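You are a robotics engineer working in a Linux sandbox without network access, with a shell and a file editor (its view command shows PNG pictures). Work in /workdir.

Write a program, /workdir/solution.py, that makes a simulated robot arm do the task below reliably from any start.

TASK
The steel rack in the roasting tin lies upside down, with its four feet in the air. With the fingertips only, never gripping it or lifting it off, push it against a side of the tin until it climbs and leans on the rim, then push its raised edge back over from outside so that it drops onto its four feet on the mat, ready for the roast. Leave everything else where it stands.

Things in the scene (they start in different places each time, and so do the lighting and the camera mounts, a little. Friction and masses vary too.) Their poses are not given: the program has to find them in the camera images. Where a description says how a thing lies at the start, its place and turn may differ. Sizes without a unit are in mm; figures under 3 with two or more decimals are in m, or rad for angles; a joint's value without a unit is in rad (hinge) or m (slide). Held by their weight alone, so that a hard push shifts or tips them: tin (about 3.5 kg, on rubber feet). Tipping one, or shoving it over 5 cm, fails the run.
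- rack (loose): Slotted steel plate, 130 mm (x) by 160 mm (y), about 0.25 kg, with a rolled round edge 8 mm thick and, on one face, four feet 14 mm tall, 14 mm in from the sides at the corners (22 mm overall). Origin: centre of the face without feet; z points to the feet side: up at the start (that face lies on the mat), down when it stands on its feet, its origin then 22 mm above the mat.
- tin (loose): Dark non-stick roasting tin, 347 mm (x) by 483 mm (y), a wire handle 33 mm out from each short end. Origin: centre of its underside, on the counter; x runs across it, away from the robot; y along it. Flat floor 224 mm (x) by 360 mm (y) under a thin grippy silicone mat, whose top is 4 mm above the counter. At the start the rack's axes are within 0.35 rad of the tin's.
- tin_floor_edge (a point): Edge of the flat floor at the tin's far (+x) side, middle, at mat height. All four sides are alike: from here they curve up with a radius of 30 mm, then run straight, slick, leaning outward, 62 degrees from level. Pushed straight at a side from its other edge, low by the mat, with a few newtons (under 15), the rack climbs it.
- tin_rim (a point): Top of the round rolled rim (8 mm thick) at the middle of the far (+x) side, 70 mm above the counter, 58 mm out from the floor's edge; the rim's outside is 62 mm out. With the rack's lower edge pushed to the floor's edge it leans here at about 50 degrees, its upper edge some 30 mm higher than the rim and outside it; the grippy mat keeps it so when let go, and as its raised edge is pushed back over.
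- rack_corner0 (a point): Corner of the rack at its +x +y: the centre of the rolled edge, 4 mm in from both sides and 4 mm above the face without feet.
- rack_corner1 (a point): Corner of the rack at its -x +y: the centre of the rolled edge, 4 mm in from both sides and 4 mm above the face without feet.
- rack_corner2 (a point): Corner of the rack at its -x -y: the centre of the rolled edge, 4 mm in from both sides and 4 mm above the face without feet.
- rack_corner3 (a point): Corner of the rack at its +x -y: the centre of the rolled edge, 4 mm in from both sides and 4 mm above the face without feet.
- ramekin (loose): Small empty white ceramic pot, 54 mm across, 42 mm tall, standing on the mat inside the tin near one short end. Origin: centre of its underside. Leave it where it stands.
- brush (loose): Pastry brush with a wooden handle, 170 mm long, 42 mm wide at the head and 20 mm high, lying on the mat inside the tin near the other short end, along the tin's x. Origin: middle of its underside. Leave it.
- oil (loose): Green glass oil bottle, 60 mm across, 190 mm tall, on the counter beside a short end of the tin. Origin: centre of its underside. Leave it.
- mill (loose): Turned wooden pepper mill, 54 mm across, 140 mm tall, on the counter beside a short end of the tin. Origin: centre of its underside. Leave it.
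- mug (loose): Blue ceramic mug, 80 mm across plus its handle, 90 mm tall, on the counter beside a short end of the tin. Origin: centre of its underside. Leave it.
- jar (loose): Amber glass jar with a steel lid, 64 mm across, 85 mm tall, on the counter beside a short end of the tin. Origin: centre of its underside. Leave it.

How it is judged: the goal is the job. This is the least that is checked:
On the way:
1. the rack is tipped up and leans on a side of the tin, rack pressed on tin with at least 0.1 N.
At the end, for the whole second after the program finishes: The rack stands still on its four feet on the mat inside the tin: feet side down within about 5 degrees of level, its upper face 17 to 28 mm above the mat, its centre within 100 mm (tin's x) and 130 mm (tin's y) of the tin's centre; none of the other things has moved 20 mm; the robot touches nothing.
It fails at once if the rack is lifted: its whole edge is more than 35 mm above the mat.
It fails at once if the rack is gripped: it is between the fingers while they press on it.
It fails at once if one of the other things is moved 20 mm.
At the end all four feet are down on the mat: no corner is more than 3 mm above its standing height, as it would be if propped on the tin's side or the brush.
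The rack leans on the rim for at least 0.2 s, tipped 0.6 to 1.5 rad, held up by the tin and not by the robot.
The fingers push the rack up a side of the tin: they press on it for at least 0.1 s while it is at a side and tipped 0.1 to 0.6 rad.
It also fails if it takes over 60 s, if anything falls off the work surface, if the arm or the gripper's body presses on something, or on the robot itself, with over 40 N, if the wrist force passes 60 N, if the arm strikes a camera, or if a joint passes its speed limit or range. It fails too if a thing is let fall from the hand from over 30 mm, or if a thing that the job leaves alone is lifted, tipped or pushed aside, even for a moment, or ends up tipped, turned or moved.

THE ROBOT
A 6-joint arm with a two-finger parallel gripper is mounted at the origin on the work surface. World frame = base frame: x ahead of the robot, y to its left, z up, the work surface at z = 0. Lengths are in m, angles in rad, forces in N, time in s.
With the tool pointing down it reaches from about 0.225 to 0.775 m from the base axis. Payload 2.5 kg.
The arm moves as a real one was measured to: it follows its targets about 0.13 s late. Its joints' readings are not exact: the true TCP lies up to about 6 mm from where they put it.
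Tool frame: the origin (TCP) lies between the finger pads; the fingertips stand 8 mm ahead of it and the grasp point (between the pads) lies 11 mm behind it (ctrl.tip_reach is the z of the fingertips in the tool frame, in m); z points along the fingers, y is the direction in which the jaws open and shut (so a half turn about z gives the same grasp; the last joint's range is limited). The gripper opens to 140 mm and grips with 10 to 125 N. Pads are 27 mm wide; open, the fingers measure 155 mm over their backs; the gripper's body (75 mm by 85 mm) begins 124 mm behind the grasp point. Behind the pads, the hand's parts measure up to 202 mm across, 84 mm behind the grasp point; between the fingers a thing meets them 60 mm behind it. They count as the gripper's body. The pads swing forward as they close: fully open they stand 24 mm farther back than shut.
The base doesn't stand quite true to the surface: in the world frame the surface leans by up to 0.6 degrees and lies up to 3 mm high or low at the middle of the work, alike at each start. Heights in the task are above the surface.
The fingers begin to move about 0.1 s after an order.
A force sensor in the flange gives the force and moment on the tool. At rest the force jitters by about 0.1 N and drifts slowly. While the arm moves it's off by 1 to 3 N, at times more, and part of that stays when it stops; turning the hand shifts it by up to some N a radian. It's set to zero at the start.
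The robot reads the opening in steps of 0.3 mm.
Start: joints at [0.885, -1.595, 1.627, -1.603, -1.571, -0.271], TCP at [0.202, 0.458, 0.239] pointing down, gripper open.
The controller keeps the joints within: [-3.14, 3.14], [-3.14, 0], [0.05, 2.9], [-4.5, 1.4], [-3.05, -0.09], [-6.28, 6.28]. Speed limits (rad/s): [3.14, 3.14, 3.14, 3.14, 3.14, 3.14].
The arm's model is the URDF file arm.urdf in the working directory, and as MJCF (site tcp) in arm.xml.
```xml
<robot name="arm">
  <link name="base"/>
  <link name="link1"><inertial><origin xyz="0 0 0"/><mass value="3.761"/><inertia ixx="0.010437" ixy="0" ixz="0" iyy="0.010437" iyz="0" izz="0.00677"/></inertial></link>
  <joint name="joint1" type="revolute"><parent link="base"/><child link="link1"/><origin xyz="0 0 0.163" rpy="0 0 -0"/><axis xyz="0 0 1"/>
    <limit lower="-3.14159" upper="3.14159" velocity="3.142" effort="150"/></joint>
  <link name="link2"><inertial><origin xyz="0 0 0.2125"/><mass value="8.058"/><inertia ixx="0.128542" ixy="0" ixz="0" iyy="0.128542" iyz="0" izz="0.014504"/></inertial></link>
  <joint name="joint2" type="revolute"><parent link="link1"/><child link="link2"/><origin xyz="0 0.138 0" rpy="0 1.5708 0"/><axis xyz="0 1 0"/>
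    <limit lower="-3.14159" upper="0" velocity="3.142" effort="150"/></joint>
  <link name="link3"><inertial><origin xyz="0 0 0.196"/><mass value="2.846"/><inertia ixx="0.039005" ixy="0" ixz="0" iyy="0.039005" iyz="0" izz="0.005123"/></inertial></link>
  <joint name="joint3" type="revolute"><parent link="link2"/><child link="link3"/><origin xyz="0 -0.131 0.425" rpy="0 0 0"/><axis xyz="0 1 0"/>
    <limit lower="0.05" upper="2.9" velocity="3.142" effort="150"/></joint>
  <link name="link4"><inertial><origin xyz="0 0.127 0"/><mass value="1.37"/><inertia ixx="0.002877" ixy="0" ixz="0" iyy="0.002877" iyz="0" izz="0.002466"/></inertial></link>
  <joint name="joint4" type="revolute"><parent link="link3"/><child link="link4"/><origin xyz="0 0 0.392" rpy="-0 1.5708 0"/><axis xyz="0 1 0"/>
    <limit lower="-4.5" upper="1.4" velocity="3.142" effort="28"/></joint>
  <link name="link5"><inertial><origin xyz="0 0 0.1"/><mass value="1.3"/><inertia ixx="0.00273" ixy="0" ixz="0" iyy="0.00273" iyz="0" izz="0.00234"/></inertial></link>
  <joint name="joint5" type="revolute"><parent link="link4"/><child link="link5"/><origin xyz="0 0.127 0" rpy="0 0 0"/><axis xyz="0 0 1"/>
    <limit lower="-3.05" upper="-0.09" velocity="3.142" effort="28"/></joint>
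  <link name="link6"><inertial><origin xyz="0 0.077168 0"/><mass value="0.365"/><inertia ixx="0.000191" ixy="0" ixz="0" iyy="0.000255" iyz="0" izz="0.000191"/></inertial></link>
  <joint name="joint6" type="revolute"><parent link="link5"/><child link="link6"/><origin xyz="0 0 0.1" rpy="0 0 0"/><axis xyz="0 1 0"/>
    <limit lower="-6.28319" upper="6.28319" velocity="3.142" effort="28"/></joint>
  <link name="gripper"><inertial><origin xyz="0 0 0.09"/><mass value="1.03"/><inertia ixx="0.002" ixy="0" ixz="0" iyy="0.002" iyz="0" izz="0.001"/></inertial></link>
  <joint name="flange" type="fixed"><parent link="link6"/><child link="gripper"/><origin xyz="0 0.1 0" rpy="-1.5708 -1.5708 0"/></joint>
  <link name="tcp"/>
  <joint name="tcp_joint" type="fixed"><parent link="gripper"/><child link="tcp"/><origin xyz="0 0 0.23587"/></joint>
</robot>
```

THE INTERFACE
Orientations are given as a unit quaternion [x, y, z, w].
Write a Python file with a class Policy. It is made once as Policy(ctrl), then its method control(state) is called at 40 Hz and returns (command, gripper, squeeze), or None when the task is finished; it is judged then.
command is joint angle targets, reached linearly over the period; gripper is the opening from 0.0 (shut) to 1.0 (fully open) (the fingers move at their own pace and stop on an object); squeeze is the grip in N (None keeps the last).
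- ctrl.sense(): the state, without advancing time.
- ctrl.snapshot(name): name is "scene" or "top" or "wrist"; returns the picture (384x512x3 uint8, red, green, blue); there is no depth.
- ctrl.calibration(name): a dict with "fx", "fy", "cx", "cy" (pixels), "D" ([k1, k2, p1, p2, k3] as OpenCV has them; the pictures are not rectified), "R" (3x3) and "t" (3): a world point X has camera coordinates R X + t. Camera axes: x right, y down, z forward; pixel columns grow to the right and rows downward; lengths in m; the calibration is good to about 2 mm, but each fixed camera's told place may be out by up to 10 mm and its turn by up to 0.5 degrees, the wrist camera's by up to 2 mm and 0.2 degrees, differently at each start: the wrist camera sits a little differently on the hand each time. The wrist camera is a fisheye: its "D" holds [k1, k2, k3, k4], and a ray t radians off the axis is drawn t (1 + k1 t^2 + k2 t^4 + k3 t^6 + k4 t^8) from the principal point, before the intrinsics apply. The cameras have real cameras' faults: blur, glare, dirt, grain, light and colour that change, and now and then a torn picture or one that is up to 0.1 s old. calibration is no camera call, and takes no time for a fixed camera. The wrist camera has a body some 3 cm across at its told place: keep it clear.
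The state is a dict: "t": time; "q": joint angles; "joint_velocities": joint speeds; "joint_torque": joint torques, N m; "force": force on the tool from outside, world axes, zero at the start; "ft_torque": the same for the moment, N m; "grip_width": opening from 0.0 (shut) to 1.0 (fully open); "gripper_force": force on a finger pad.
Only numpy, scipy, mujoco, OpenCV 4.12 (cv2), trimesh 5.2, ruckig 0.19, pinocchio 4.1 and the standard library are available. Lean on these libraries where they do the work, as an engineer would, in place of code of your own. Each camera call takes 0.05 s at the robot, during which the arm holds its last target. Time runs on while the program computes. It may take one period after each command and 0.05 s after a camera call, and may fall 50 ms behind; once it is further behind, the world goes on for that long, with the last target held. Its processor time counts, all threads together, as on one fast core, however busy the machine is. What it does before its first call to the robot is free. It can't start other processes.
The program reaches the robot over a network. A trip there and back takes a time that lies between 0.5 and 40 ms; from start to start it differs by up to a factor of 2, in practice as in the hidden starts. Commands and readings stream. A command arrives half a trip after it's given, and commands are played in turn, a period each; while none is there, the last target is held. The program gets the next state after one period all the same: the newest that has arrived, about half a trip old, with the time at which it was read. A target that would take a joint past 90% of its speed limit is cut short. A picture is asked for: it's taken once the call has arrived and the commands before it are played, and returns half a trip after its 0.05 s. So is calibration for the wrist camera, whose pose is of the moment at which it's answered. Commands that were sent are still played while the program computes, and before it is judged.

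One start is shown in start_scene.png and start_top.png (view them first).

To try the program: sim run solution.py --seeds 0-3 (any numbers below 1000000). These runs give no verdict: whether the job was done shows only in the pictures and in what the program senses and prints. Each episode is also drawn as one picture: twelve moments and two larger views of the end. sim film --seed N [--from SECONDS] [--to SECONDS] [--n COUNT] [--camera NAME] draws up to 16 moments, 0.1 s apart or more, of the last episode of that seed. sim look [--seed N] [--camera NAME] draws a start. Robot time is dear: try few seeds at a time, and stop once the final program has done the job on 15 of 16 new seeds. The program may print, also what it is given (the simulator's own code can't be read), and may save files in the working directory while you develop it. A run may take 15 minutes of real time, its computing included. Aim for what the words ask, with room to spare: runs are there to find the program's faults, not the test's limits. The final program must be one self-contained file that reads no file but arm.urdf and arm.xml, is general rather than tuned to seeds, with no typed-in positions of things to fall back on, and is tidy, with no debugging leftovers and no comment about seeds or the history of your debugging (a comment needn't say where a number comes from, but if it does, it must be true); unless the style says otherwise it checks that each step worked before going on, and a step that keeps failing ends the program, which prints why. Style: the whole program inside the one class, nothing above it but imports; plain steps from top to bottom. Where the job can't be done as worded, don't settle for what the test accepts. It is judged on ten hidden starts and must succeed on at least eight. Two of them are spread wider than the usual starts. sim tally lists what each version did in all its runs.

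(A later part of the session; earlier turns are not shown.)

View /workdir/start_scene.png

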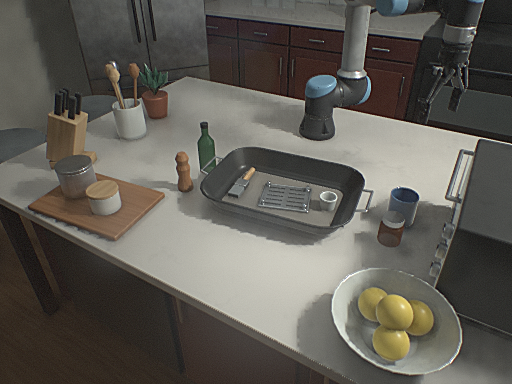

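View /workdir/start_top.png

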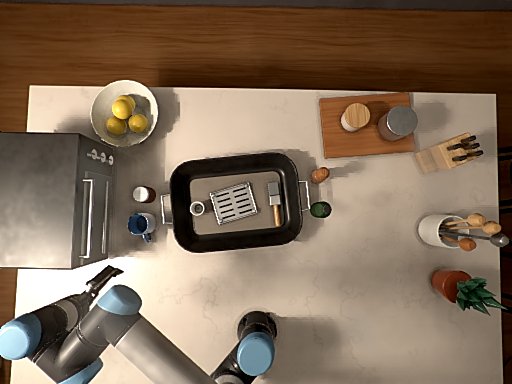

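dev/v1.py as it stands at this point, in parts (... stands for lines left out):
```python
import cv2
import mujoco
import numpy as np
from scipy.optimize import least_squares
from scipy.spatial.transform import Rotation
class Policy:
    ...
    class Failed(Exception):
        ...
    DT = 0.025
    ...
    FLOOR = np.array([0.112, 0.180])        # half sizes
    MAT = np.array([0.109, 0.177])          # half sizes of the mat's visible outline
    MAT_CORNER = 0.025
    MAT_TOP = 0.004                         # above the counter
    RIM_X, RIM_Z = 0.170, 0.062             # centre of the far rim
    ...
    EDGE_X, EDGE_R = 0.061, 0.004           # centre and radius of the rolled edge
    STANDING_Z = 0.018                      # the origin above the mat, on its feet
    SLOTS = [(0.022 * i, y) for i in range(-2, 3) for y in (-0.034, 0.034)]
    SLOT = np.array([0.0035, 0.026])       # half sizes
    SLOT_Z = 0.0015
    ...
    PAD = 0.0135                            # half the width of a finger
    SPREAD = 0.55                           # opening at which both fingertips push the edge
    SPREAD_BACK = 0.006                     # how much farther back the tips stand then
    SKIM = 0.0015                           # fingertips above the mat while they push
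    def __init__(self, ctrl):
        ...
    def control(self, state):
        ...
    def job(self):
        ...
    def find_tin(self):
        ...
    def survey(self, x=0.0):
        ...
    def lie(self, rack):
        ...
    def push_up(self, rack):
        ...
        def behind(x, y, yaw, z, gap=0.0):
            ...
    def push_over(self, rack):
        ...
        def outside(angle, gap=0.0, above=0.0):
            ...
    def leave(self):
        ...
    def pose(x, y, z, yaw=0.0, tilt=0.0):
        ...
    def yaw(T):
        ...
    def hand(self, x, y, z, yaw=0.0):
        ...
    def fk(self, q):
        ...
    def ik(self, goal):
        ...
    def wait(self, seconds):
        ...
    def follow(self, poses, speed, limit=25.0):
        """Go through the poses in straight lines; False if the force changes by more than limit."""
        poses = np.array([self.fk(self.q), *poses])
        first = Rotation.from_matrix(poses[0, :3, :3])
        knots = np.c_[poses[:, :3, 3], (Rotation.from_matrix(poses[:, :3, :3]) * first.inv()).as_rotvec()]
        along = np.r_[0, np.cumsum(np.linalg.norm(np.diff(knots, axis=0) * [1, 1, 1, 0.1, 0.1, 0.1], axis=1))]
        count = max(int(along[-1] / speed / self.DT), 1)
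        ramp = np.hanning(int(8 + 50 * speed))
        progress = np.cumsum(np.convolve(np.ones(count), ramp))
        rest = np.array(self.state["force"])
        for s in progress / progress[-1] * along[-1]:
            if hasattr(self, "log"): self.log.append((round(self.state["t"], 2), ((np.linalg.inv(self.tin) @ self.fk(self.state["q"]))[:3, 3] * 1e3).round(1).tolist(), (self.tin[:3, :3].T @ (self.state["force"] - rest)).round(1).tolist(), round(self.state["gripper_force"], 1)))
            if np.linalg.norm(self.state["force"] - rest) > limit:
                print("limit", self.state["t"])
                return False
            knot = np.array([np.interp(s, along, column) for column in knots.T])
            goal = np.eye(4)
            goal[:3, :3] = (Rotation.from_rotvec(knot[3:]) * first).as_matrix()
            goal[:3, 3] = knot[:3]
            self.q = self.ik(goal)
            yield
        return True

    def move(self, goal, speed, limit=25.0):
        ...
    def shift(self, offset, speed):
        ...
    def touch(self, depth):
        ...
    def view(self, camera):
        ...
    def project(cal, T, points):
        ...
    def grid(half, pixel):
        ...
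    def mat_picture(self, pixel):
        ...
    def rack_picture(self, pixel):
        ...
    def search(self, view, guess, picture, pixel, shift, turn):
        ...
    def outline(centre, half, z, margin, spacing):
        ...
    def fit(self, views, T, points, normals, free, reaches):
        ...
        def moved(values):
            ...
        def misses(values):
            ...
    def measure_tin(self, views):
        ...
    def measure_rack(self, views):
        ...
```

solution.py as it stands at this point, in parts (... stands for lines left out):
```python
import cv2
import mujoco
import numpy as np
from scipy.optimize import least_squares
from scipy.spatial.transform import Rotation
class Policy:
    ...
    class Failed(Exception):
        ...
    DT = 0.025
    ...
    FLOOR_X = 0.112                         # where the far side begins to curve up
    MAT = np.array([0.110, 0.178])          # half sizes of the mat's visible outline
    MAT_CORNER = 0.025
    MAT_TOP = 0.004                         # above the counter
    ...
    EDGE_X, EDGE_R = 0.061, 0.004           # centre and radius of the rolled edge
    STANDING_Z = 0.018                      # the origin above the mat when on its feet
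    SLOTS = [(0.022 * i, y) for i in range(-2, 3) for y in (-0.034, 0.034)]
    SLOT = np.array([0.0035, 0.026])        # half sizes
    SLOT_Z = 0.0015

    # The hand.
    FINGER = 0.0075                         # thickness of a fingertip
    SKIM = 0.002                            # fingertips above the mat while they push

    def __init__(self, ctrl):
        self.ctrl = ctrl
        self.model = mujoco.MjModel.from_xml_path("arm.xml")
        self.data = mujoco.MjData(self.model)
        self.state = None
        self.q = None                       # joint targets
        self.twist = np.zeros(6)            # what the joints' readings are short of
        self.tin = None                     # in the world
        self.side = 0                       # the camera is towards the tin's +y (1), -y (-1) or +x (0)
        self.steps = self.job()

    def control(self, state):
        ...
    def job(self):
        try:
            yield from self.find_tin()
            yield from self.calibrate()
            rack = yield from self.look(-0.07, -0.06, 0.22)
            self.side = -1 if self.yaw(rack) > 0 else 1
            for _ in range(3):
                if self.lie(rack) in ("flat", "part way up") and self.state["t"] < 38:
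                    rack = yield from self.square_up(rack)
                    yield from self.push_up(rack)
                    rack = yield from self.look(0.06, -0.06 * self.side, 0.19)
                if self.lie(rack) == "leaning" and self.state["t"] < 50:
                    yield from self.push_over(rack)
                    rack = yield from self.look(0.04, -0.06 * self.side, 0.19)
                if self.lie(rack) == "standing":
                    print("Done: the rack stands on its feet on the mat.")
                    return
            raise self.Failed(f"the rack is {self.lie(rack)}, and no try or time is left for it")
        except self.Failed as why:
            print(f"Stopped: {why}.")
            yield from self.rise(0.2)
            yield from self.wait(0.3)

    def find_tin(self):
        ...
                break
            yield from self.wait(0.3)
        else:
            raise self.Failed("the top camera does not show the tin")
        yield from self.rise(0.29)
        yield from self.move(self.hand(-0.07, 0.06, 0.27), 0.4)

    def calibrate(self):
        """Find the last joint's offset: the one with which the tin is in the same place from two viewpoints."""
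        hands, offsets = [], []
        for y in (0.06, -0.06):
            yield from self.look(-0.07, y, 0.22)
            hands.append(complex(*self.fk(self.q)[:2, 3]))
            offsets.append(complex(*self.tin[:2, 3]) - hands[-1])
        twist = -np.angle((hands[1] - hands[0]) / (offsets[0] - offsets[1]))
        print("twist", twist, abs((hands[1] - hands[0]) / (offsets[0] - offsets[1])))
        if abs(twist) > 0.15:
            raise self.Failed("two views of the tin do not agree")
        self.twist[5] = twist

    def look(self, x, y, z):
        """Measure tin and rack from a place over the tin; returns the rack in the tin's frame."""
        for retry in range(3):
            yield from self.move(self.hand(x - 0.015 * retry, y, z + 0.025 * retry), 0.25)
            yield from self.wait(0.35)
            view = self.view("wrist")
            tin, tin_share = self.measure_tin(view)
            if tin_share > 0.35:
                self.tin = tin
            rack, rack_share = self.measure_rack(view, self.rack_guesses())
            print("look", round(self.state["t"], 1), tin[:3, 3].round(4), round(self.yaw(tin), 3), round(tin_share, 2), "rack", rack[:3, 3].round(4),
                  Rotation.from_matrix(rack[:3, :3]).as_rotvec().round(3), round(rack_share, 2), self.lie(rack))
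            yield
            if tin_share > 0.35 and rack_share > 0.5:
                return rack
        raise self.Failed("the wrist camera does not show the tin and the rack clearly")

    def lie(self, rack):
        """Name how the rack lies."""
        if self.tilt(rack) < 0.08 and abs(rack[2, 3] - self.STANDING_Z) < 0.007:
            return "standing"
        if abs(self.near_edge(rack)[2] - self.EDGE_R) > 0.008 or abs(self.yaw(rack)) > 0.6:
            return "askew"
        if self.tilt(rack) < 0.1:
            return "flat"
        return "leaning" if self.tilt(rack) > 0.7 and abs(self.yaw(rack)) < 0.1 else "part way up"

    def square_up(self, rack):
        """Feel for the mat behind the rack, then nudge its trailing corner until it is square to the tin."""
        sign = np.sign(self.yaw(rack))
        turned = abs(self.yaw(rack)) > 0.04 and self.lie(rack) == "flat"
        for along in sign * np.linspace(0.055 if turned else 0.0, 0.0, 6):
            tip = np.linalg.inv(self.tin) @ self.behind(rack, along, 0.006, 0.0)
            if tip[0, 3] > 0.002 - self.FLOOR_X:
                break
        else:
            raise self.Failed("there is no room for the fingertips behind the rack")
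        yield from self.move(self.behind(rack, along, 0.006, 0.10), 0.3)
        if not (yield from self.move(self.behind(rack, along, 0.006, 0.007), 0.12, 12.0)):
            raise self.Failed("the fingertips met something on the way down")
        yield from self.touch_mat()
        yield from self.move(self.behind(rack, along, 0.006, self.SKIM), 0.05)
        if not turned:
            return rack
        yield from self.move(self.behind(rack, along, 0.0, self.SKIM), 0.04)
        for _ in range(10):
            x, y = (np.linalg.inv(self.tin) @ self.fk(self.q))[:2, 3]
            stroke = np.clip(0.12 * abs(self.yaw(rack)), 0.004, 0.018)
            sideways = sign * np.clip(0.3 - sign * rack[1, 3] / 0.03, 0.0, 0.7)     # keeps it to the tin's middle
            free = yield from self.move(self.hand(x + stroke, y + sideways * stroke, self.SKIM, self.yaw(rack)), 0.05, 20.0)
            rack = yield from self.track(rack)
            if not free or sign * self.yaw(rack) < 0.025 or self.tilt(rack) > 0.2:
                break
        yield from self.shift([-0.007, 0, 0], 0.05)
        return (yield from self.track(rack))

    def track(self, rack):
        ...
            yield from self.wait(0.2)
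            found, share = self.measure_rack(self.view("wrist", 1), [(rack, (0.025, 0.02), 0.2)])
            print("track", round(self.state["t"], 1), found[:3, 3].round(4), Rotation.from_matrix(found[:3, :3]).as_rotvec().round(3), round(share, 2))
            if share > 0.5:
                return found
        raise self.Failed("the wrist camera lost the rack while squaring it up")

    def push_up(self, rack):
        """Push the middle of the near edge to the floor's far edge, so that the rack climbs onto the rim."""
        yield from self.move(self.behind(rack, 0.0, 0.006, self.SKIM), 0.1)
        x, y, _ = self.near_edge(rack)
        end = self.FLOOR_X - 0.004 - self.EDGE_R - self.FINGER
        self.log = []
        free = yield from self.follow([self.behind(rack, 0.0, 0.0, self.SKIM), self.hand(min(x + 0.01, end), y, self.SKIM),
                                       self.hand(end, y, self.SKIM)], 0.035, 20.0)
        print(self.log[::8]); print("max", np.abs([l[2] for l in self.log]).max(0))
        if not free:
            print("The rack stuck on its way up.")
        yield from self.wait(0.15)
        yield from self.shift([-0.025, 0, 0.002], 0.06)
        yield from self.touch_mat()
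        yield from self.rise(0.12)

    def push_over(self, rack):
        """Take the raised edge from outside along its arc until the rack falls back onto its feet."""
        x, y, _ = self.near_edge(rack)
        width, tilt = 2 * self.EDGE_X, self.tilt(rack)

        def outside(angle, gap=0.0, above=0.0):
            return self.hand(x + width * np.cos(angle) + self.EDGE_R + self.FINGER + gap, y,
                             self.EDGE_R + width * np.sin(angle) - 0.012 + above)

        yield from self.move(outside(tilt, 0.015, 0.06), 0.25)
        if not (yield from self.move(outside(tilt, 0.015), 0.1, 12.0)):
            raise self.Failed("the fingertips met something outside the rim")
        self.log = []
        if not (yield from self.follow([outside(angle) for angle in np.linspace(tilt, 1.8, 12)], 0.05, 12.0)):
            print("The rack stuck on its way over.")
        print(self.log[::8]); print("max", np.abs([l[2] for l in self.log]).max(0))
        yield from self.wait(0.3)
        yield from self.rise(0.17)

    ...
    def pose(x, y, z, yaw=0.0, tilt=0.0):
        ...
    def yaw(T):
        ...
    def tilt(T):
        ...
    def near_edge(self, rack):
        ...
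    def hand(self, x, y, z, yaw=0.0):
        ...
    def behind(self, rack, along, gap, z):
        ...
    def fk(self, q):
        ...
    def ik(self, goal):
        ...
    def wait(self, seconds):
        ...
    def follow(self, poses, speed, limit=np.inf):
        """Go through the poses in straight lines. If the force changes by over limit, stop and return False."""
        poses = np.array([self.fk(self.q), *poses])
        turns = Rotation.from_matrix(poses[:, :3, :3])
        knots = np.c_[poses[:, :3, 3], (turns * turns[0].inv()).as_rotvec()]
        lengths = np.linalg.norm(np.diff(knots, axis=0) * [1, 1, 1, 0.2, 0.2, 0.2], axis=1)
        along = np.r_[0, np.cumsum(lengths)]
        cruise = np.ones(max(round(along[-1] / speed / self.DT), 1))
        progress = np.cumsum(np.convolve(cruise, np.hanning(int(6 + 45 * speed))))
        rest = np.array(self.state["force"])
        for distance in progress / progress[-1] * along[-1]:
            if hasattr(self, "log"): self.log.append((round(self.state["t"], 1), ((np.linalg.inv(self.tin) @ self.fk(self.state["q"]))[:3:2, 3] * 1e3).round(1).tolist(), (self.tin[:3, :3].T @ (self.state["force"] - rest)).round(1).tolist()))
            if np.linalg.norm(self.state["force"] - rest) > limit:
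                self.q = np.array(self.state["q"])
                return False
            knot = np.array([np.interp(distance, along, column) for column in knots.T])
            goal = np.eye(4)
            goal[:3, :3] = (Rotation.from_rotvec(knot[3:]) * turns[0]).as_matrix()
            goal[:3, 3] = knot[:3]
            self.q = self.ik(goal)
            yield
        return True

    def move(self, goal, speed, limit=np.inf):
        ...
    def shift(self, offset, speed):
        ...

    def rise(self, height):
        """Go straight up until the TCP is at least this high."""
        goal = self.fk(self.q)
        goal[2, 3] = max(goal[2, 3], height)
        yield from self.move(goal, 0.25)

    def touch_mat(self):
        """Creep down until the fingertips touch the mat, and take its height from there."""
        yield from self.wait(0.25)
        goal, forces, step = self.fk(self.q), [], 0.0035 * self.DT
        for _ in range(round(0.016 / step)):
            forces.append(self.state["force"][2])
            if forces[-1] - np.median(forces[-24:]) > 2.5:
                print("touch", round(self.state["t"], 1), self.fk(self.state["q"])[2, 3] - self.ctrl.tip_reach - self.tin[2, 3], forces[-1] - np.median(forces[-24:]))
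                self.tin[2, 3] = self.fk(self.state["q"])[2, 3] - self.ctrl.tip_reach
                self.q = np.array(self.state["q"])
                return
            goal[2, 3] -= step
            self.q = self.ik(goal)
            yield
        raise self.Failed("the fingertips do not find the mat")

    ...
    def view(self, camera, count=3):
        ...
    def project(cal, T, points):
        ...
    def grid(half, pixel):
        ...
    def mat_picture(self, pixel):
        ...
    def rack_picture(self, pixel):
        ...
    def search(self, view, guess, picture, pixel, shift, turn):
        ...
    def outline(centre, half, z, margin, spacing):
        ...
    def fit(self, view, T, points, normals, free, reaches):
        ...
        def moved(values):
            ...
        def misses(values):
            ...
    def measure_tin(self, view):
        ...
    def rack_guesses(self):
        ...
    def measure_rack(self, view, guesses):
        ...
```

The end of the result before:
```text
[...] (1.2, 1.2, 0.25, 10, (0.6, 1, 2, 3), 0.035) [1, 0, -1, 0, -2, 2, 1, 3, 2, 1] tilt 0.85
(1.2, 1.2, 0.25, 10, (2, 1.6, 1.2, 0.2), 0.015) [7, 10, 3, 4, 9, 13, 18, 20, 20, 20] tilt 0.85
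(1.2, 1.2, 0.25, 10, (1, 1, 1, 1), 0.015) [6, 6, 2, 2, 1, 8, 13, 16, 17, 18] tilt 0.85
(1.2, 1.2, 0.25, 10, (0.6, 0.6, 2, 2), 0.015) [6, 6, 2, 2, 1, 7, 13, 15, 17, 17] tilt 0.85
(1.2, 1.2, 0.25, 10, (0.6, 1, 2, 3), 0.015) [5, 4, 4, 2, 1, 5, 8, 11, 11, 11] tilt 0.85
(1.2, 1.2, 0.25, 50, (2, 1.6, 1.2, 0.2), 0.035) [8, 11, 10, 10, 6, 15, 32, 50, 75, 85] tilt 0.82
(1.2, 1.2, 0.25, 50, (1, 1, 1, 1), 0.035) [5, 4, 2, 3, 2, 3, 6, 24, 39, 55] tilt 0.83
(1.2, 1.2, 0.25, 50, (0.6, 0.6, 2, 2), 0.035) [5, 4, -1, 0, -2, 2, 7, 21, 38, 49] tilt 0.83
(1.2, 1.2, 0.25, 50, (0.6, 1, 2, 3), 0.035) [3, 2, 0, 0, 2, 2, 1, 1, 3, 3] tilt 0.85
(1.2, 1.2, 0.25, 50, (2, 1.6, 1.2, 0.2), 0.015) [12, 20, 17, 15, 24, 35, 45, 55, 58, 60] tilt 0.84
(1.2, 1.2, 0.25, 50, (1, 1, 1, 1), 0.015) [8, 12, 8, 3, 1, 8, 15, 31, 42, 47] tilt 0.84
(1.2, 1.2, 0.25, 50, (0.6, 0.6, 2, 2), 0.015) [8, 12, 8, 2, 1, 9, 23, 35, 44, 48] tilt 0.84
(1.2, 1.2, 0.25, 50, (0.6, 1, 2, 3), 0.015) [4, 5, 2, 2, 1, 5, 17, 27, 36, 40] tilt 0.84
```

```bash
cd /workdir; python - <<'E'
s=open('solution.py').read()
def rep(a,b):
    global s
    assert s.count(a)==1,a; s=s.replace(a,b)
def block(start,end,new):
    global s
    s=s[:s.index(start)]+new+s[s.index(end):]
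rep('''    SKIM = 0.002                            # fingertips above the mat while they push
''','''    LOW, HIGH = 0.0006, 0.0026              # fingertips above the mat at the start and end of a stroke
''')
rep('''            yield from self.calibrate()
            rack = yield from self.look(-0.07, -0.06, 0.22)
''','''            yield from self.calibrate()
            rack = yield from self.look(-0.07, -0.06, 0.22)
''')
block('    def calibrate','    def lie','''    def calibrate(self):
        """Measure the tin and the last joint's offset: the one with which two views of the tin agree."""
        hands, offsets = [], []
        for y in (0.06, -0.06):
            yield from self.look_at_tin(y)
            hands.append(complex(*self.fk(self.q)[:2, 3]))
            offsets.append(complex(*self.tin[:2, 3]) - hands[-1])
        twist = -np.angle((hands[1] - hands[0]) / (offsets[0] - offsets[1]))
        print("twist", twist, abs((hands[1] - hands[0]) / (offsets[0] - offsets[1])))
        if abs(twist) > 0.15:
            raise self.Failed("two views of the tin do not agree")
        tin_in_hand = np.linalg.inv(self.fk(self.q)) @ self.tin
        self.twist[5] = twist
        self.tin = self.fk(self.q) @ tin_in_hand

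    def look_at_tin(self, y):
        """Measure the tin with the wrist camera."""
        for retry in range(3):
            yield from self.move(self.hand(-0.07 - 0.015 * retry, y, 0.22 + 0.025 * retry), 0.25)
            yield from self.wait(0.35)
            tin, share = self.measure_tin(self.view("wrist"))
            print("tin", round(self.state["t"], 1), tin[:3, 3].round(4), round(self.yaw(tin), 3), round(share, 2))
            if share > 0.5:
                self.tin = tin
                return
        raise self.Failed("the wrist camera does not show the tin clearly")

    def look(self, x, y, z):
        """Measure the rack from a place over the tin; returns its pose in the tin's frame."""
        for retry in range(3):
            yield from self.move(self.hand(x - 0.02 * retry, y, z + 0.02 * retry), 0.25)
            yield from self.wait(0.3)
            rack, share = self.measure_rack(self.view("wrist"), self.rack_guesses())
            print("look", round(self.state["t"], 1), rack[:3, 3].round(4), Rotation.from_matrix(rack[:3, :3]).as_rotvec().round(3), round(share, 2), self.lie(rack), self.near_edge(rack).round(4))
            if share > 0.5:
                return rack
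        raise self.Failed("the wrist camera does not show the rack clearly")

''')
block('    def push_up','    def push_over','''    def push_up(self, rack):
        """Push the middle of the near edge to the floor's far edge, so that the rack climbs onto the rim.

        It goes in strokes that rise a little: a level fingertip would wedge the edge against the mat.
        """
        yield from self.move(self.behind(rack, 0.0, 0.005, self.HIGH), 0.1)
        x, y, _ = self.near_edge(rack) - [self.EDGE_R + self.FINGER, 0, 0]
        end = self.FLOOR_X - 0.004 - self.EDGE_R - self.FINGER
        stalls = 0
        while x < end - 0.001:
            yield from self.move(self.hand(x - 0.004, y, 0.0012), 0.04)
            yield from self.touch_mat(4.0)
            yield from self.move(self.hand(x - 0.004, y, self.LOW), 0.04)
            stroke = (end - x) / np.ceil((end - x) / 0.04)
            self.log = []
            if not (yield from self.move(self.hand(x + stroke, y, self.HIGH), 0.04, 18.0)):
                stalls += 1
                print("STALL")
                if stalls == 3:
                    yield from self.shift([-0.01, 0, 0], 0.04)
                    raise self.Failed("the rack keeps sticking on its way up the side")
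            print([l[1:] for l in self.log[8::6]], "max", np.abs([l[2] for l in self.log]).max(0))
            x = (np.linalg.inv(self.tin) @ self.fk(self.q))[0, 3]
        yield from self.wait(0.15)
        yield from self.shift([-0.02, 0, 0.002], 0.06)
        yield from self.rise(0.12)

''')
s=s.replace('''        yield from self.touch_mat()
        yield from self.move(self.behind(rack, along, 0.006, self.SKIM), 0.05)
        if not turned:
            return rack
        yield from self.move(self.behind(rack, along, 0.0, self.SKIM), 0.04)
''','''        yield from self.touch_mat(2.5)
        if not turned:
            return rack
        z = (self.LOW + self.HIGH) / 2
        yield from self.follow([self.behind(rack, along, 0.006, z), self.behind(rack, along, 0.0, z)], 0.04)
''').replace('y + sideways * stroke, self.SKIM,','y + sideways * stroke, z,')
rep('def touch_mat(self):','def touch_mat(self, force):'); rep('> 2.5:','> force:')
rep('.round(1).tolist()))','.round(1).tolist(), round(self.state["gripper_force"], 1)))')
rep('print(self.log[::8]); print("max"','print([l[1:] for l in self.log[::10]], "max"')
open('solution.py','w').write(s)
E
sim run solution.py --seeds 2
```

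```text
seed 2: ran (26.7 s, 0.14 s of it while the program computed)
  peaks (forces smoothed over 0.04 s; joint_speed as a share of its limit): {'wrist_N': 34.01, 'joint_speed': 0.4}
  printed:
    tin 3.8 [0.5181 0.0441 0.0042] -0.26 0.93
    tin 5.3 [0.514  0.0448 0.0036] -0.26 0.95
    twist 0.03166478408552004 1.0038843174024996
    look 6.4 [0.011  0.0069 0.0043] [-0.    -0.009 -0.267] 1.0 flat [-0.0479  0.023   0.0037]
    touch 11.8 -0.0005599830122499025 3.5626305950158907
    track 12.9 [0.0252 0.0066 0.0055] [-0.002 -0.012 -0.15 ] 1.0
    track 14.1 [0.0378 0.0063 0.0056] [-0.004 -0.01  -0.037] 1.0
    track 15.0 [0.0402 0.0064 0.0056] [ 0.    -0.011 -0.014] 1.0
    track 15.7 [0.0401 0.0064 0.0055] [-0.001 -0.01  -0.015] 1.0
    touch 17.5 0.00019185999525953013 5.865257496003159
    [([-35.9, 8.6], [-0.0, 0.5, -0.5], 0.0), ([-31.8, 8.8], [-3.0, 0.4, 0.6], 1.7), ([-25.9, 9.0], [-0.8, 0.8, -1.5], 0.8), ([-19.9, 9.3], [-1.2, 0.8, -1.5], 0.8), ([-13.9, 9.6], [-0.9, 1.7, -2.6], 0.7), ([-8.0, 9.9], [-1.7, 0.6, -2.0], 1.2)] max [3.1 1.7 2.8]
    touch 19.7 0.00018351196638391465 4.743965093662307
    STALL
    [([-3.7, 8.6], [0.1, 0.2, -0.4], 0.0), ([-0.5, 8.5], [-15.6, -0.7, 10.5], 7.9)] max [15.6  0.7 10.5]
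    touch 21.3 -4.350782955964139e-06 4.324482610504542
    STALL
    [([-4.0, 8.6], [-0.0, -0.0, 0.0], 0.0), ([0.4, 8.9], [0.4, -0.5, -0.7], 0.0)] max [17.5  1.9 12. ]
    touch 22.9 2.1050263677435677e-06 4.755882318309108
    STALL
    Stopped: the rack keeps sticking on its way up the side.
seed 2 drawn, picture: /workdir/pics/film_8_2.png
1 run
```

```bash
cd /workdir; python - <<'E'
s=open('solution.py').read()
def rep(a,b):
    global s
    assert s.count(a)==1,a; s=s.replace(a,b)
def block(start,end,new):
    global s
    s=s[:s.index(start)]+new+s[s.index(end):]
rep('''                    yield from self.push_up(rack)
''','''                    yield from self.push_up(rack)
''')
block('    def push_up','    def push_over','''    def push_up(self, rack):
        """Push the middle of the near edge to the floor's far edge, so that the rack climbs onto the rim.

        The arm gives way downward under the push, which would wedge the edge against the grippy mat.
        So the fingertip keeps rising a little, and faster under load.
        """
        lead = self.EDGE_R + self.FINGER
        x, y, _ = self.near_edge(rack)
        yield from self.move(self.behind(rack, 0.0, 0.005, self.LOW + 0.0004), 0.1)
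        if x < -0.005:
            x = -0.002
            if not (yield from self.move(self.hand(x - lead, y, self.HIGH), 0.04, 15.0)):
                raise self.Failed("the rack does not slide to the side")
        x -= 0.004
        yield from self.move(self.hand(x - lead, y, 0.0015), 0.04)
        yield from self.touch_mat(3.0)
        z = self.LOW
        yield from self.move(self.hand(x - lead, y, z), 0.04)
        yield from self.wait(0.15)
        rest, speed, stalled = np.array(self.state["force"]), 0.0, 0.0
        log = []
        while x < self.FLOOR_X - 0.004:
            force = np.linalg.norm(self.state["force"] - rest)
            log.append((*((np.linalg.inv(self.tin) @ self.fk(self.state["q"]))[:3:2, 3] * 1e3 + [11.5, -8]), x * 1e3, z * 1e3, *(self.tin[:3, :3].T @ (self.state["force"] - rest))[::2], self.state["gripper_force"]))
            if force > 20.0:
                speed, stalled = 0.0, stalled + self.DT
            else:
                speed = min(speed + 0.1 * self.DT, 0.012 if x < self.STEEP_X else 0.04)
            if stalled > 1.0:
                print("The rack stuck on its way up.")
                break
            x += speed * self.DT
            z += (0.004 if self.state["gripper_force"] > 1.8 else 0.025 * speed) * self.DT
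            z = min(z, self.HIGH)
            self.q = self.ik(self.hand(x - lead, y, z))
            yield
        log = np.array(log); np.set_printoptions(suppress=True); print(log[:110:3].round(1)); print(log[110::10].round(1)); print("max", abs(log).max(0).round(1))
        yield from self.wait(0.15)
        yield from self.shift([-0.02, 0, 0.002], 0.06)
        yield from self.rise(0.12)

''')
rep('''    MAT = np''','''    STEEP_X = 0.024                         # up to here, the rack's near edge is hardest to push
    MAT = np''')
open('solution.py','w').write(s)
E
sim run solution.py --seeds 2
```

```text
seed 2: ran (34.65 s, 0.18 s of it while the program computed)
  peaks (forces smoothed over 0.04 s; joint_speed as a share of its limit): {'wrist_N': 11.42, 'joint_speed': 0.4}
  printed:
    tin 3.8 [0.5181 0.0441 0.0042] -0.26 0.93
    tin 5.3 [0.514  0.0448 0.0036] -0.26 0.95
    twist 0.03166478408552004 1.0038843174024996
    look 6.4 [0.011  0.0069 0.0043] [-0.    -0.009 -0.267] 1.0 flat [-0.0479  0.023   0.0037]
    touch 11.7 -0.0005415662193503298 3.2267511529948267
    track 12.9 [0.0252 0.0067 0.0055] [-0.002 -0.013 -0.15 ] 1.0
    track 14.0 [0.0378 0.0063 0.0056] [-0.004 -0.01  -0.037] 1.0
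    track 15.0 [0.0402 0.0063 0.0056] [ 0.001 -0.01  -0.014] 1.0
    track 15.6 [0.0401 0.0064 0.0055] [ 0.001 -0.01  -0.014] 1.0
    touch 18.3 0.00027036116259074316 4.9892883308887725
    [[ -6.    0.5  -6.    0.6   0.    0.    0. ]
     [ -6.    0.5  -5.6   0.6  -0.1  -0.    0. ]
     [ -5.9   0.6  -4.8   0.6  -0.3  -0.1   0. ]
     [ -5.5   0.6  -3.9   0.7  -0.   -0.2   0. ]
     [ -4.8   0.6  -3.    0.7  -0.4  -0.5   0. ]
     [ -4.    0.7  -2.1   0.7  -0.5  -0.6   0. ]
     [ -3.1   0.7  -1.2   0.7  -0.8  -0.7   0. ]
     [ -2.4   0.6  -0.3   0.7  -5.3   2.8   2.4]
     [ -1.8   0.6   0.6   1.   -5.9   3.8   2.7]
     [ -0.9   0.7   1.5   1.3  -4.    0.6   1.9]
     [  0.    0.8   2.4   1.5  -2.8  -2.3   1.2]
     [  0.9   1.    3.3   1.5  -2.7  -2.1   1.2]
     [  1.8   1.1   4.2   1.5  -2.7  -2.    1.2]
     [  2.7   1.2   5.1   1.5  -3.1  -1.9   1.2]
     [  3.6   1.2   6.    1.5  -3.   -2.    1.2]
     [  4.5   1.2   6.9   1.6  -3.   -1.9   1.2]
     [  5.4   1.3   7.8   1.6  -2.8  -1.9   1.1]
     [  6.3   1.3   8.7   1.6  -3.3  -2.2   1.1]
     [  7.    1.2   9.6   1.7  -5.8  -2.1   2.7]
     [  7.6   1.   10.5   2.   -6.5  -2.2   3. ]
     [  8.5   1.2  11.4   2.3  -6.2  -2.5   2.8]
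     [  9.3   1.4  12.3   2.6  -6.3  -2.5   2.8]
     [ 10.3   1.7  13.2   2.6  -6.   -2.6   2.7]
     [ 11.2   1.9  14.1   2.6  -5.8  -2.4   2.7]
     [ 12.1   2.   15.    2.6  -5.9  -2.2   2.6]
     [ 13.1   2.   15.9   2.6  -5.6  -2.5   2.5]
     [ 13.7   1.9  16.8   2.6  -9.2  -3.2   4.3]
     [ 14.    1.6  17.7   2.6 -12.   -3.    5.7]
     [ 14.8   1.5  18.6   2.6 -11.2  -3.2   5.4]
     [ 15.8   1.5  19.5   2.6 -10.5  -2.9   4.9]
     [ 16.8   1.6  20.4   2.6  -9.6  -3.1   4.6]
     [ 17.8   1.7  21.3   2.6  -8.9  -3.    4.3]
     [ 18.8   1.7  22.2   2.6  -8.6  -2.8   4. ]
     [ 19.8   1.7  23.1   2.6  -8.   -3.2   3.8]
     [ 20.7   1.8  24.    2.6  -8.1  -2.9   3.6]
     [ 21.7   1.8  25.3   2.6  -7.9  -3.3   3.4]
     [ 22.7   1.9  27.1   2.6  -7.3  -3.    3.3]]
    [[23.6  1.8 28.7  2.6 -7.2 -3.3  3.2]
     [31.2  2.  38.5  2.6 -5.9 -3.2  2.4]
     [41.4  2.1 48.5  2.6 -0.7 -0.8  0.6]
     [51.4  2.1 58.5  2.6 -3.8 -1.9  1.7]
     [61.7  2.3 68.5  2.6 -1.8 -1.4  1. ]
     [71.7  2.3 78.5  2.6 -2.5 -1.4  1.1]
     [81.7  2.3 88.5  2.6 -3.1 -2.   1.1]
     [91.6  2.3 98.5  2.6 -3.3 -1.2  1.2]]
    max [100.6   2.3 107.5   2.6  12.1   4.    5.7]
    look 26.0 [0.1487 0.0062 0.0513] [ 0.001 -0.866 -0.001] 0.99 leaning [0.1092 0.0063 0.0048]
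    [([214.6, 98.5], [0.0, 0.0, 0.0], 0.0), ([213.1, 92.9], [0.8, 0.1, 0.3], 0.0), ([202.0, 93.1], [-0.2, 0.1, 0.1], 0.0), ([191.9, 99.4], [2.1, -0.1, 0.8], 1.1), ([181.4, 106.1], [1.8, -0.4, 1.4], 0.8), ([170.1, 111.7], [1.2, 0.2, 0.9], 0.5), ([158.4, 116.1], [-0.0, -0.2, 0.4], 0.4), ([146.2, 119.3], [0.1, -1.0, 0.5], 0.2), ([133.9, 121.3], [-0.0, -0.3, 0.5], 0.1), ([121.4, 121.9], [0.0, 0.1, 0.4], 0.0), ([108.9, 121.3], [0.4, -0.2, 0.1], 0.0)] max [3.2 1.2 2.3]
    look 33.0 [0.0325 0.006  0.0189] [ 0.009 -0.007  0.01 ] 1.0 standing [-0.0285  0.0053  0.0185]
    Done: the rack stands on its feet on the mat.
seed 2 drawn, picture: /workdir/pics/film_9_2.png
1 run
```

View /workdir/pics/film_9_2.png

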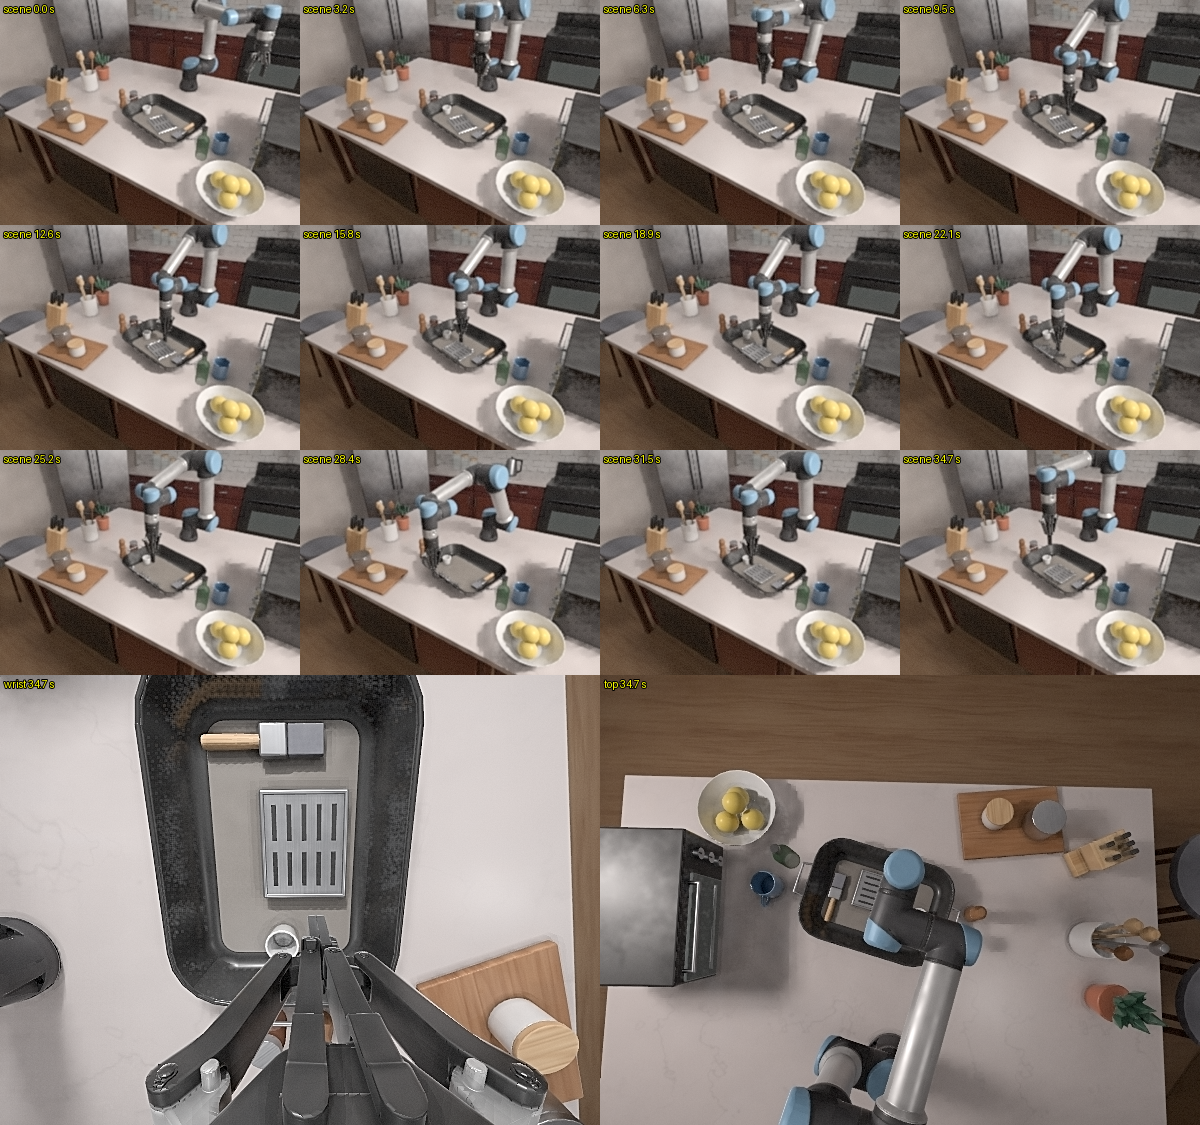

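```bash
cd /workdir; python - <<'E'
s=open('solution.py').read()
def rep(a,b):
    global s
    assert s.count(a)==1,a; s=s.replace(a,b)
def block(start,end,new):
    global s
    s=s[:s.index(start)]+new+s[s.index(end):]
block('        z = self.LOW\n','        log = np.array(log)','''        yield from self.move(self.hand(x - lead, y, self.LOW), 0.04)
        yield from self.wait(0.15)
        start, rest = x, np.array(self.state["force"])
        speed = load = stalled = z = 0.0
        log = []
        while x < self.FLOOR_X - 0.004:
            force = (rest - self.state["force"]) @ self.tin[:3, 0]
            log.append((*((np.linalg.inv(self.tin) @ self.fk(self.state["q"]))[:3:2, 3] * 1e3 + [11.5, -8]), x * 1e3, z * 1e3, *(self.tin[:3, :3].T @ (self.state["force"] - rest))[::2], self.state["gripper_force"]))
            if force > 20.0:
                speed, stalled = 0.0, stalled + self.DT
            else:
                speed = min(speed + 0.1 * self.DT, 0.012 if x < self.STEEP_X else 0.04)
            if stalled > 1.0:
                print("The rack stuck on its way up.")
                break
            x += speed * self.DT
            load = max(force, load - 8.0 * self.DT, 0.0)
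            z = np.interp(x - start, [0.003, 0.026], [self.LOW, self.HIGH]) + self.SAG * min(load, 20.0)
            self.q = self.ik(self.hand(x - lead, y, z))
            yield
''')
rep('print(log[:110:3].round(1)); print(log[110::10].round(1));','print(log[15:105:6, [0, 1, 4, 5]].round(1).T); print(log[105::10, [0, 1, 4, 5]].round(1).T);')
rep('0.0006, 0.0026','0.0006, 0.0025')
rep('''
    def __init__''','''    SAG = 0.00007                           # how far the arm gives way downward per newton of push

    def __init__''')
rep('print([l[1:] for l in self.log[::10]], "max"','print("flip max"')
open('solution.py','w').write(s)
E
sim run solution.py --seeds 20-23
```

```text
seed 20: ran (34.89 s, 0.23 s of it while the program computed)
  peaks (forces smoothed over 0.04 s; joint_speed as a share of its limit): {'wrist_N': 10.48, 'joint_speed': 0.47}
  printed:
    tin 3.7 [0.5409 0.0587 0.0052] 0.043 0.91
    tin 5.2 [0.537  0.0579 0.0048] 0.043 0.94
    twist 0.03545709463362258 1.0029763001860312
    look 6.2 [ 0.0069 -0.0127  0.0038] [-0.011 -0.011  0.293] 1.0 flat [-0.0515 -0.0303  0.0033]
    touch 11.8 -0.0015922325094675435 3.4092254680118206
    track 13.0 [ 0.0204 -0.0095  0.0063] [-0.002 -0.008  0.161] 1.0
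    track 14.2 [ 0.0328 -0.0079  0.0065] [-0.002 -0.01   0.042] 1.0
    track 15.2 [ 0.0355 -0.0077  0.0063] [-0.    -0.008  0.015] 1.0
    track 15.8 [ 0.0353 -0.0078  0.0065] [-0.001 -0.008  0.016] 1.0
    touch 18.6 0.00024304891525694927 3.8712942209200456
    [[ -3.9  -2.4  -0.7   1.1   2.9   4.7   6.3   7.8   9.7  11.5  13.   14.2
       16.2  18.2  20.1]
     [  0.6   0.6   0.8   1.    1.1   1.2   1.2   1.3   1.6   1.7   1.8   1.7
        2.2   2.4   2.4]
     [  0.2  -4.6  -2.3  -2.5  -2.7  -2.4  -5.6  -5.9  -5.4  -5.2  -8.6 -10.8
       -8.8  -8.   -7.6]
     [ -0.    2.1  -1.4  -1.4  -1.4  -1.3  -1.7  -1.   -1.9  -2.2  -2.7  -2.7
       -2.6  -3.3  -2.7]]
    [[22.  27.1 36.7 46.8 56.9 67.1 77.1 87.  97. ]
     [ 2.4  2.3  2.4  2.5  2.5  2.5  2.4  2.3  2.4]
     [-6.8 -5.7 -4.5 -2.9 -2.7 -1.8 -2.2 -2.5 -2.9]
     [-3.2 -2.5 -2.5 -2.4 -0.9 -1.  -1.9 -1.8 -1.9]]
    max [101.    2.6 107.5   3.2  11.9   3.5   5.3]
    look 26.3 [ 0.1471 -0.0088  0.053 ] [-0.003 -0.87   0.   ] 0.99 leaning [ 0.1078 -0.0089  0.0064]
    flip max [2.9 1.1 2.6]
    look 33.2 [ 0.0305 -0.0096  0.0187] [ 0.014 -0.013  0.007] 1.0 standing [-0.0305 -0.0101  0.0179]
    Done: the rack stands on its feet on the mat.
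seed 21: ran (33.8 s, 0.18 s of it while the program computed)
  peaks (forces smoothed over 0.04 s; joint_speed as a share of its limit): {'wrist_N': 10.03, 'joint_speed': 0.46}
  printed:
    tin 3.7 [ 0.5323 -0.0253  0.0048] 0.126 0.92
    tin 5.3 [ 0.5278 -0.0258  0.004 ] 0.128 0.93
    twist 0.03374183817182557 1.0011660975335055
    look 6.2 [ 0.0037 -0.0146  0.0043] [-0.004 -0.002  0.251] 1.0 flat [-0.0554 -0.0298  0.0042]
    touch 11.7 -0.0009611438821433768 4.337222935857056
    track 12.9 [ 0.0164 -0.011   0.0062] [-0.002 -0.002  0.115] 1.0
    track 14.0 [ 0.0254 -0.0093  0.0061] [-0.005 -0.003  0.023] 1.0
    track 14.6 [ 0.0252 -0.0094  0.0063] [-0.003 -0.001  0.022] 1.0
    touch 17.6 0.0002783127048467948 4.129611187623159
    [[-3.8 -2.5 -0.6  1.2  3.   4.8  6.1  8.   9.8 11.6 12.6 14.6 16.5 18.4
      20.3]
     [ 0.6  0.5  0.9  1.   1.   1.2  1.1  1.4  1.6  1.7  1.6  2.   2.2  2.3
       2.3]
     [-0.6 -5.3 -2.7 -2.4 -2.5 -3.2 -5.5 -5.  -5.2 -6.1 -9.5 -8.3 -7.9 -7.2
      -6.6]
     [ 0.   2.9 -1.  -1.8 -1.6 -1.6 -1.5 -1.3 -1.6 -1.4 -2.3 -2.  -2.4 -2.3
      -2.5]]
    [[22.2 27.5 37.1 47.1 57.3 67.4 77.4 87.4 97.3]
     [ 2.3  2.3  2.4  2.3  2.4  2.4  2.3  2.4  2.3]
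     [-5.8 -5.2 -3.7 -4.3 -2.9 -2.3 -2.3 -2.4 -2.3]
     [-3.1 -2.4 -2.4 -2.2 -0.5 -1.4 -1.3 -1.9 -1.4]]
    max [101.3   2.5 107.5   3.1   9.9   3.3   5. ]
    look 25.3 [ 0.1456 -0.0112  0.0538] [-0.009 -0.873 -0.002] 0.76 leaning [ 0.1064 -0.0113  0.007 ]
    flip max [4.7 0.9 2.7]
    look 32.2 [ 0.0296 -0.0116  0.0192] [ 0.003 -0.001  0.006] 1.0 standing [-0.0314 -0.012   0.0191]
    Done: the rack stands on its feet on the mat.
seed 22: ran (33.93 s, 0.24 s of it while the program computed)
  peaks (forces smoothed over 0.04 s; joint_speed as a share of its limit): {'wrist_N': 13.22, 'joint_speed': 0.48}
  printed:
    tin 3.6 [0.4944 0.0355 0.0033] 0.136 0.92
    tin 5.1 [0.4902 0.0345 0.0031] 0.136 0.91
    twist 0.03513027038943207 1.00133336986725
    look 6.1 [0.0079 0.0145 0.0044] [-0.008 -0.011  0.202] 1.0 flat [-0.0518  0.0023  0.0038]
    touch 11.4 -0.0001743224759087822 4.454579980086885
    track 12.5 [0.0222 0.0121 0.0051] [-0.004 -0.006  0.14 ] 1.0
    track 13.4 [0.0366 0.0077 0.0052] [-0.007 -0.009  0.083] 1.0
    track 14.1 [0.0446 0.0051 0.0053] [-0.002 -0.005  0.047] 1.0
    track 14.8 [0.0488 0.0039 0.0054] [-0.006 -0.004  0.021] 1.0
    track 15.4 [0.0487 0.0038 0.0055] [-0.004 -0.     0.022] 1.0
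    touch 17.8 0.00027147052509921 4.354267483628357
    [[ -3.7  -2.3  -0.6   1.2   3.    4.8   6.3   7.8   9.7  11.5  13.   13.9
       16.   18.1  20. ]
     [  0.6   0.6   0.8   1.    1.1   1.2   1.2   1.4   1.6   1.8   1.7   1.6
        2.2   2.4   2.4]
     [  0.5  -4.8  -2.3  -2.7  -2.4  -2.8  -6.   -6.1  -6.   -5.7 -10.  -13.5
      -11.6  -9.4  -7.8]
     [  0.    2.3  -1.2  -1.6  -1.5  -1.8  -2.1  -2.   -1.7  -1.8  -2.4  -2.9
       -3.   -2.9  -2.8]]
    [[22.  27.3 37.  47.  57.3 67.4 77.4 87.4 97.3]
     [ 2.4  2.4  2.4  2.4  2.5  2.5  2.4  2.4  2.4]
     [-7.4 -6.1 -3.8 -4.2 -1.7 -2.4 -2.7 -2.5 -2.7]
     [-2.6 -2.9 -3.2 -1.9 -1.4 -1.  -2.3 -1.3 -1.7]]
    max [101.3   2.6 107.5   3.4  14.1   3.8   6.6]
    look 25.5 [0.1466 0.0018 0.0517] [-0.006 -0.87   0.003] 0.99 leaning [0.1072 0.0015 0.0051]
    flip max [3.1 1.8 3.4]
    look 32.3 [0.0312 0.0013 0.0186] [-0.009 -0.01   0.012] 1.0 standing [-0.0298  0.0006  0.018 ]
    Done: the rack stands on its feet on the mat.
seed 23: ran (34.45 s, 0.2 s of it while the program computed)
  peaks (forces smoothed over 0.04 s; joint_speed as a share of its limit): {'wrist_N': 10.57, 'joint_speed': 0.41}
  printed:
    tin 3.9 [ 0.4839 -0.0731  0.0056] -0.244 0.96
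    tin 5.5 [ 0.4799 -0.0724  0.0052] -0.245 0.94
    twist 0.03294712402705149 1.0022571962583016
    look 6.5 [0.0123 0.0103 0.004 ] [-0.005  0.006 -0.17 ] 1.0 flat [-0.0479  0.0206  0.0043]
    touch 12.4 -0.002474938099229572 5.46690256316757
    track 13.6 [0.0252 0.0098 0.0072] [-0.002 -0.01  -0.037] 1.0
    track 14.6 [0.0273 0.0096 0.0074] [-0.001 -0.007 -0.014] 1.0
    track 15.2 [0.0272 0.0096 0.0072] [-0.003 -0.009 -0.015] 1.0
    touch 18.2 0.00034258344210591485 5.272601597697098
    [[ -3.8  -2.4  -0.7   1.1   2.8   4.7   6.5   7.7   9.6  11.4  13.2  14.2
       16.2  18.2  20.1]
     [  0.6   0.6   0.9   1.    1.    1.2   1.3   1.2   1.5   1.8   1.9   1.7
        2.1   2.3   2.3]
     [  0.2  -4.9  -2.2  -2.5  -2.6  -2.   -2.5  -5.6  -6.   -5.8  -7.  -10.3
       -9.4  -8.3  -6.7]
     [ -0.    2.8  -1.4  -1.5  -1.3  -1.4  -1.9  -1.5  -1.9  -2.6  -1.3  -2.1
       -2.6  -2.1  -2.1]]
    [[22.  27.  36.6 46.7 56.8 67.1 77.  87.  97. ]
     [ 2.3  2.3  2.3  2.4  2.4  2.4  2.4  2.4  2.4]
     [-6.6 -5.5 -3.6 -3.5 -3.3 -2.2 -2.8 -2.3 -1.7]
     [-2.5 -2.8 -3.  -1.9 -1.1 -1.9 -1.5 -1.8 -1.4]]
    max [100.9   2.5 107.5   3.2  11.    3.3   5.1]
    look 25.9 [0.1484 0.0091 0.0528] [ 0.001 -0.867 -0.   ] 0.99 leaning [0.109  0.0092 0.0063]
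    flip max [2.1 1.4 3. ]
    look 32.9 [0.031  0.0088 0.0201] [-0.002 -0.003  0.008] 1.0 standing [-0.03    0.0083  0.0199]
    Done: the rack stands on its feet on the mat.
seed 20 drawn, picture: /workdir/pics/film_13_20.png
seed 21 drawn, picture: /workdir/pics/film_13_21.png
seed 22 drawn, picture: /workdir/pics/film_13_22.png
seed 23 drawn, picture: /workdir/pics/film_13_23.png
4 run
```

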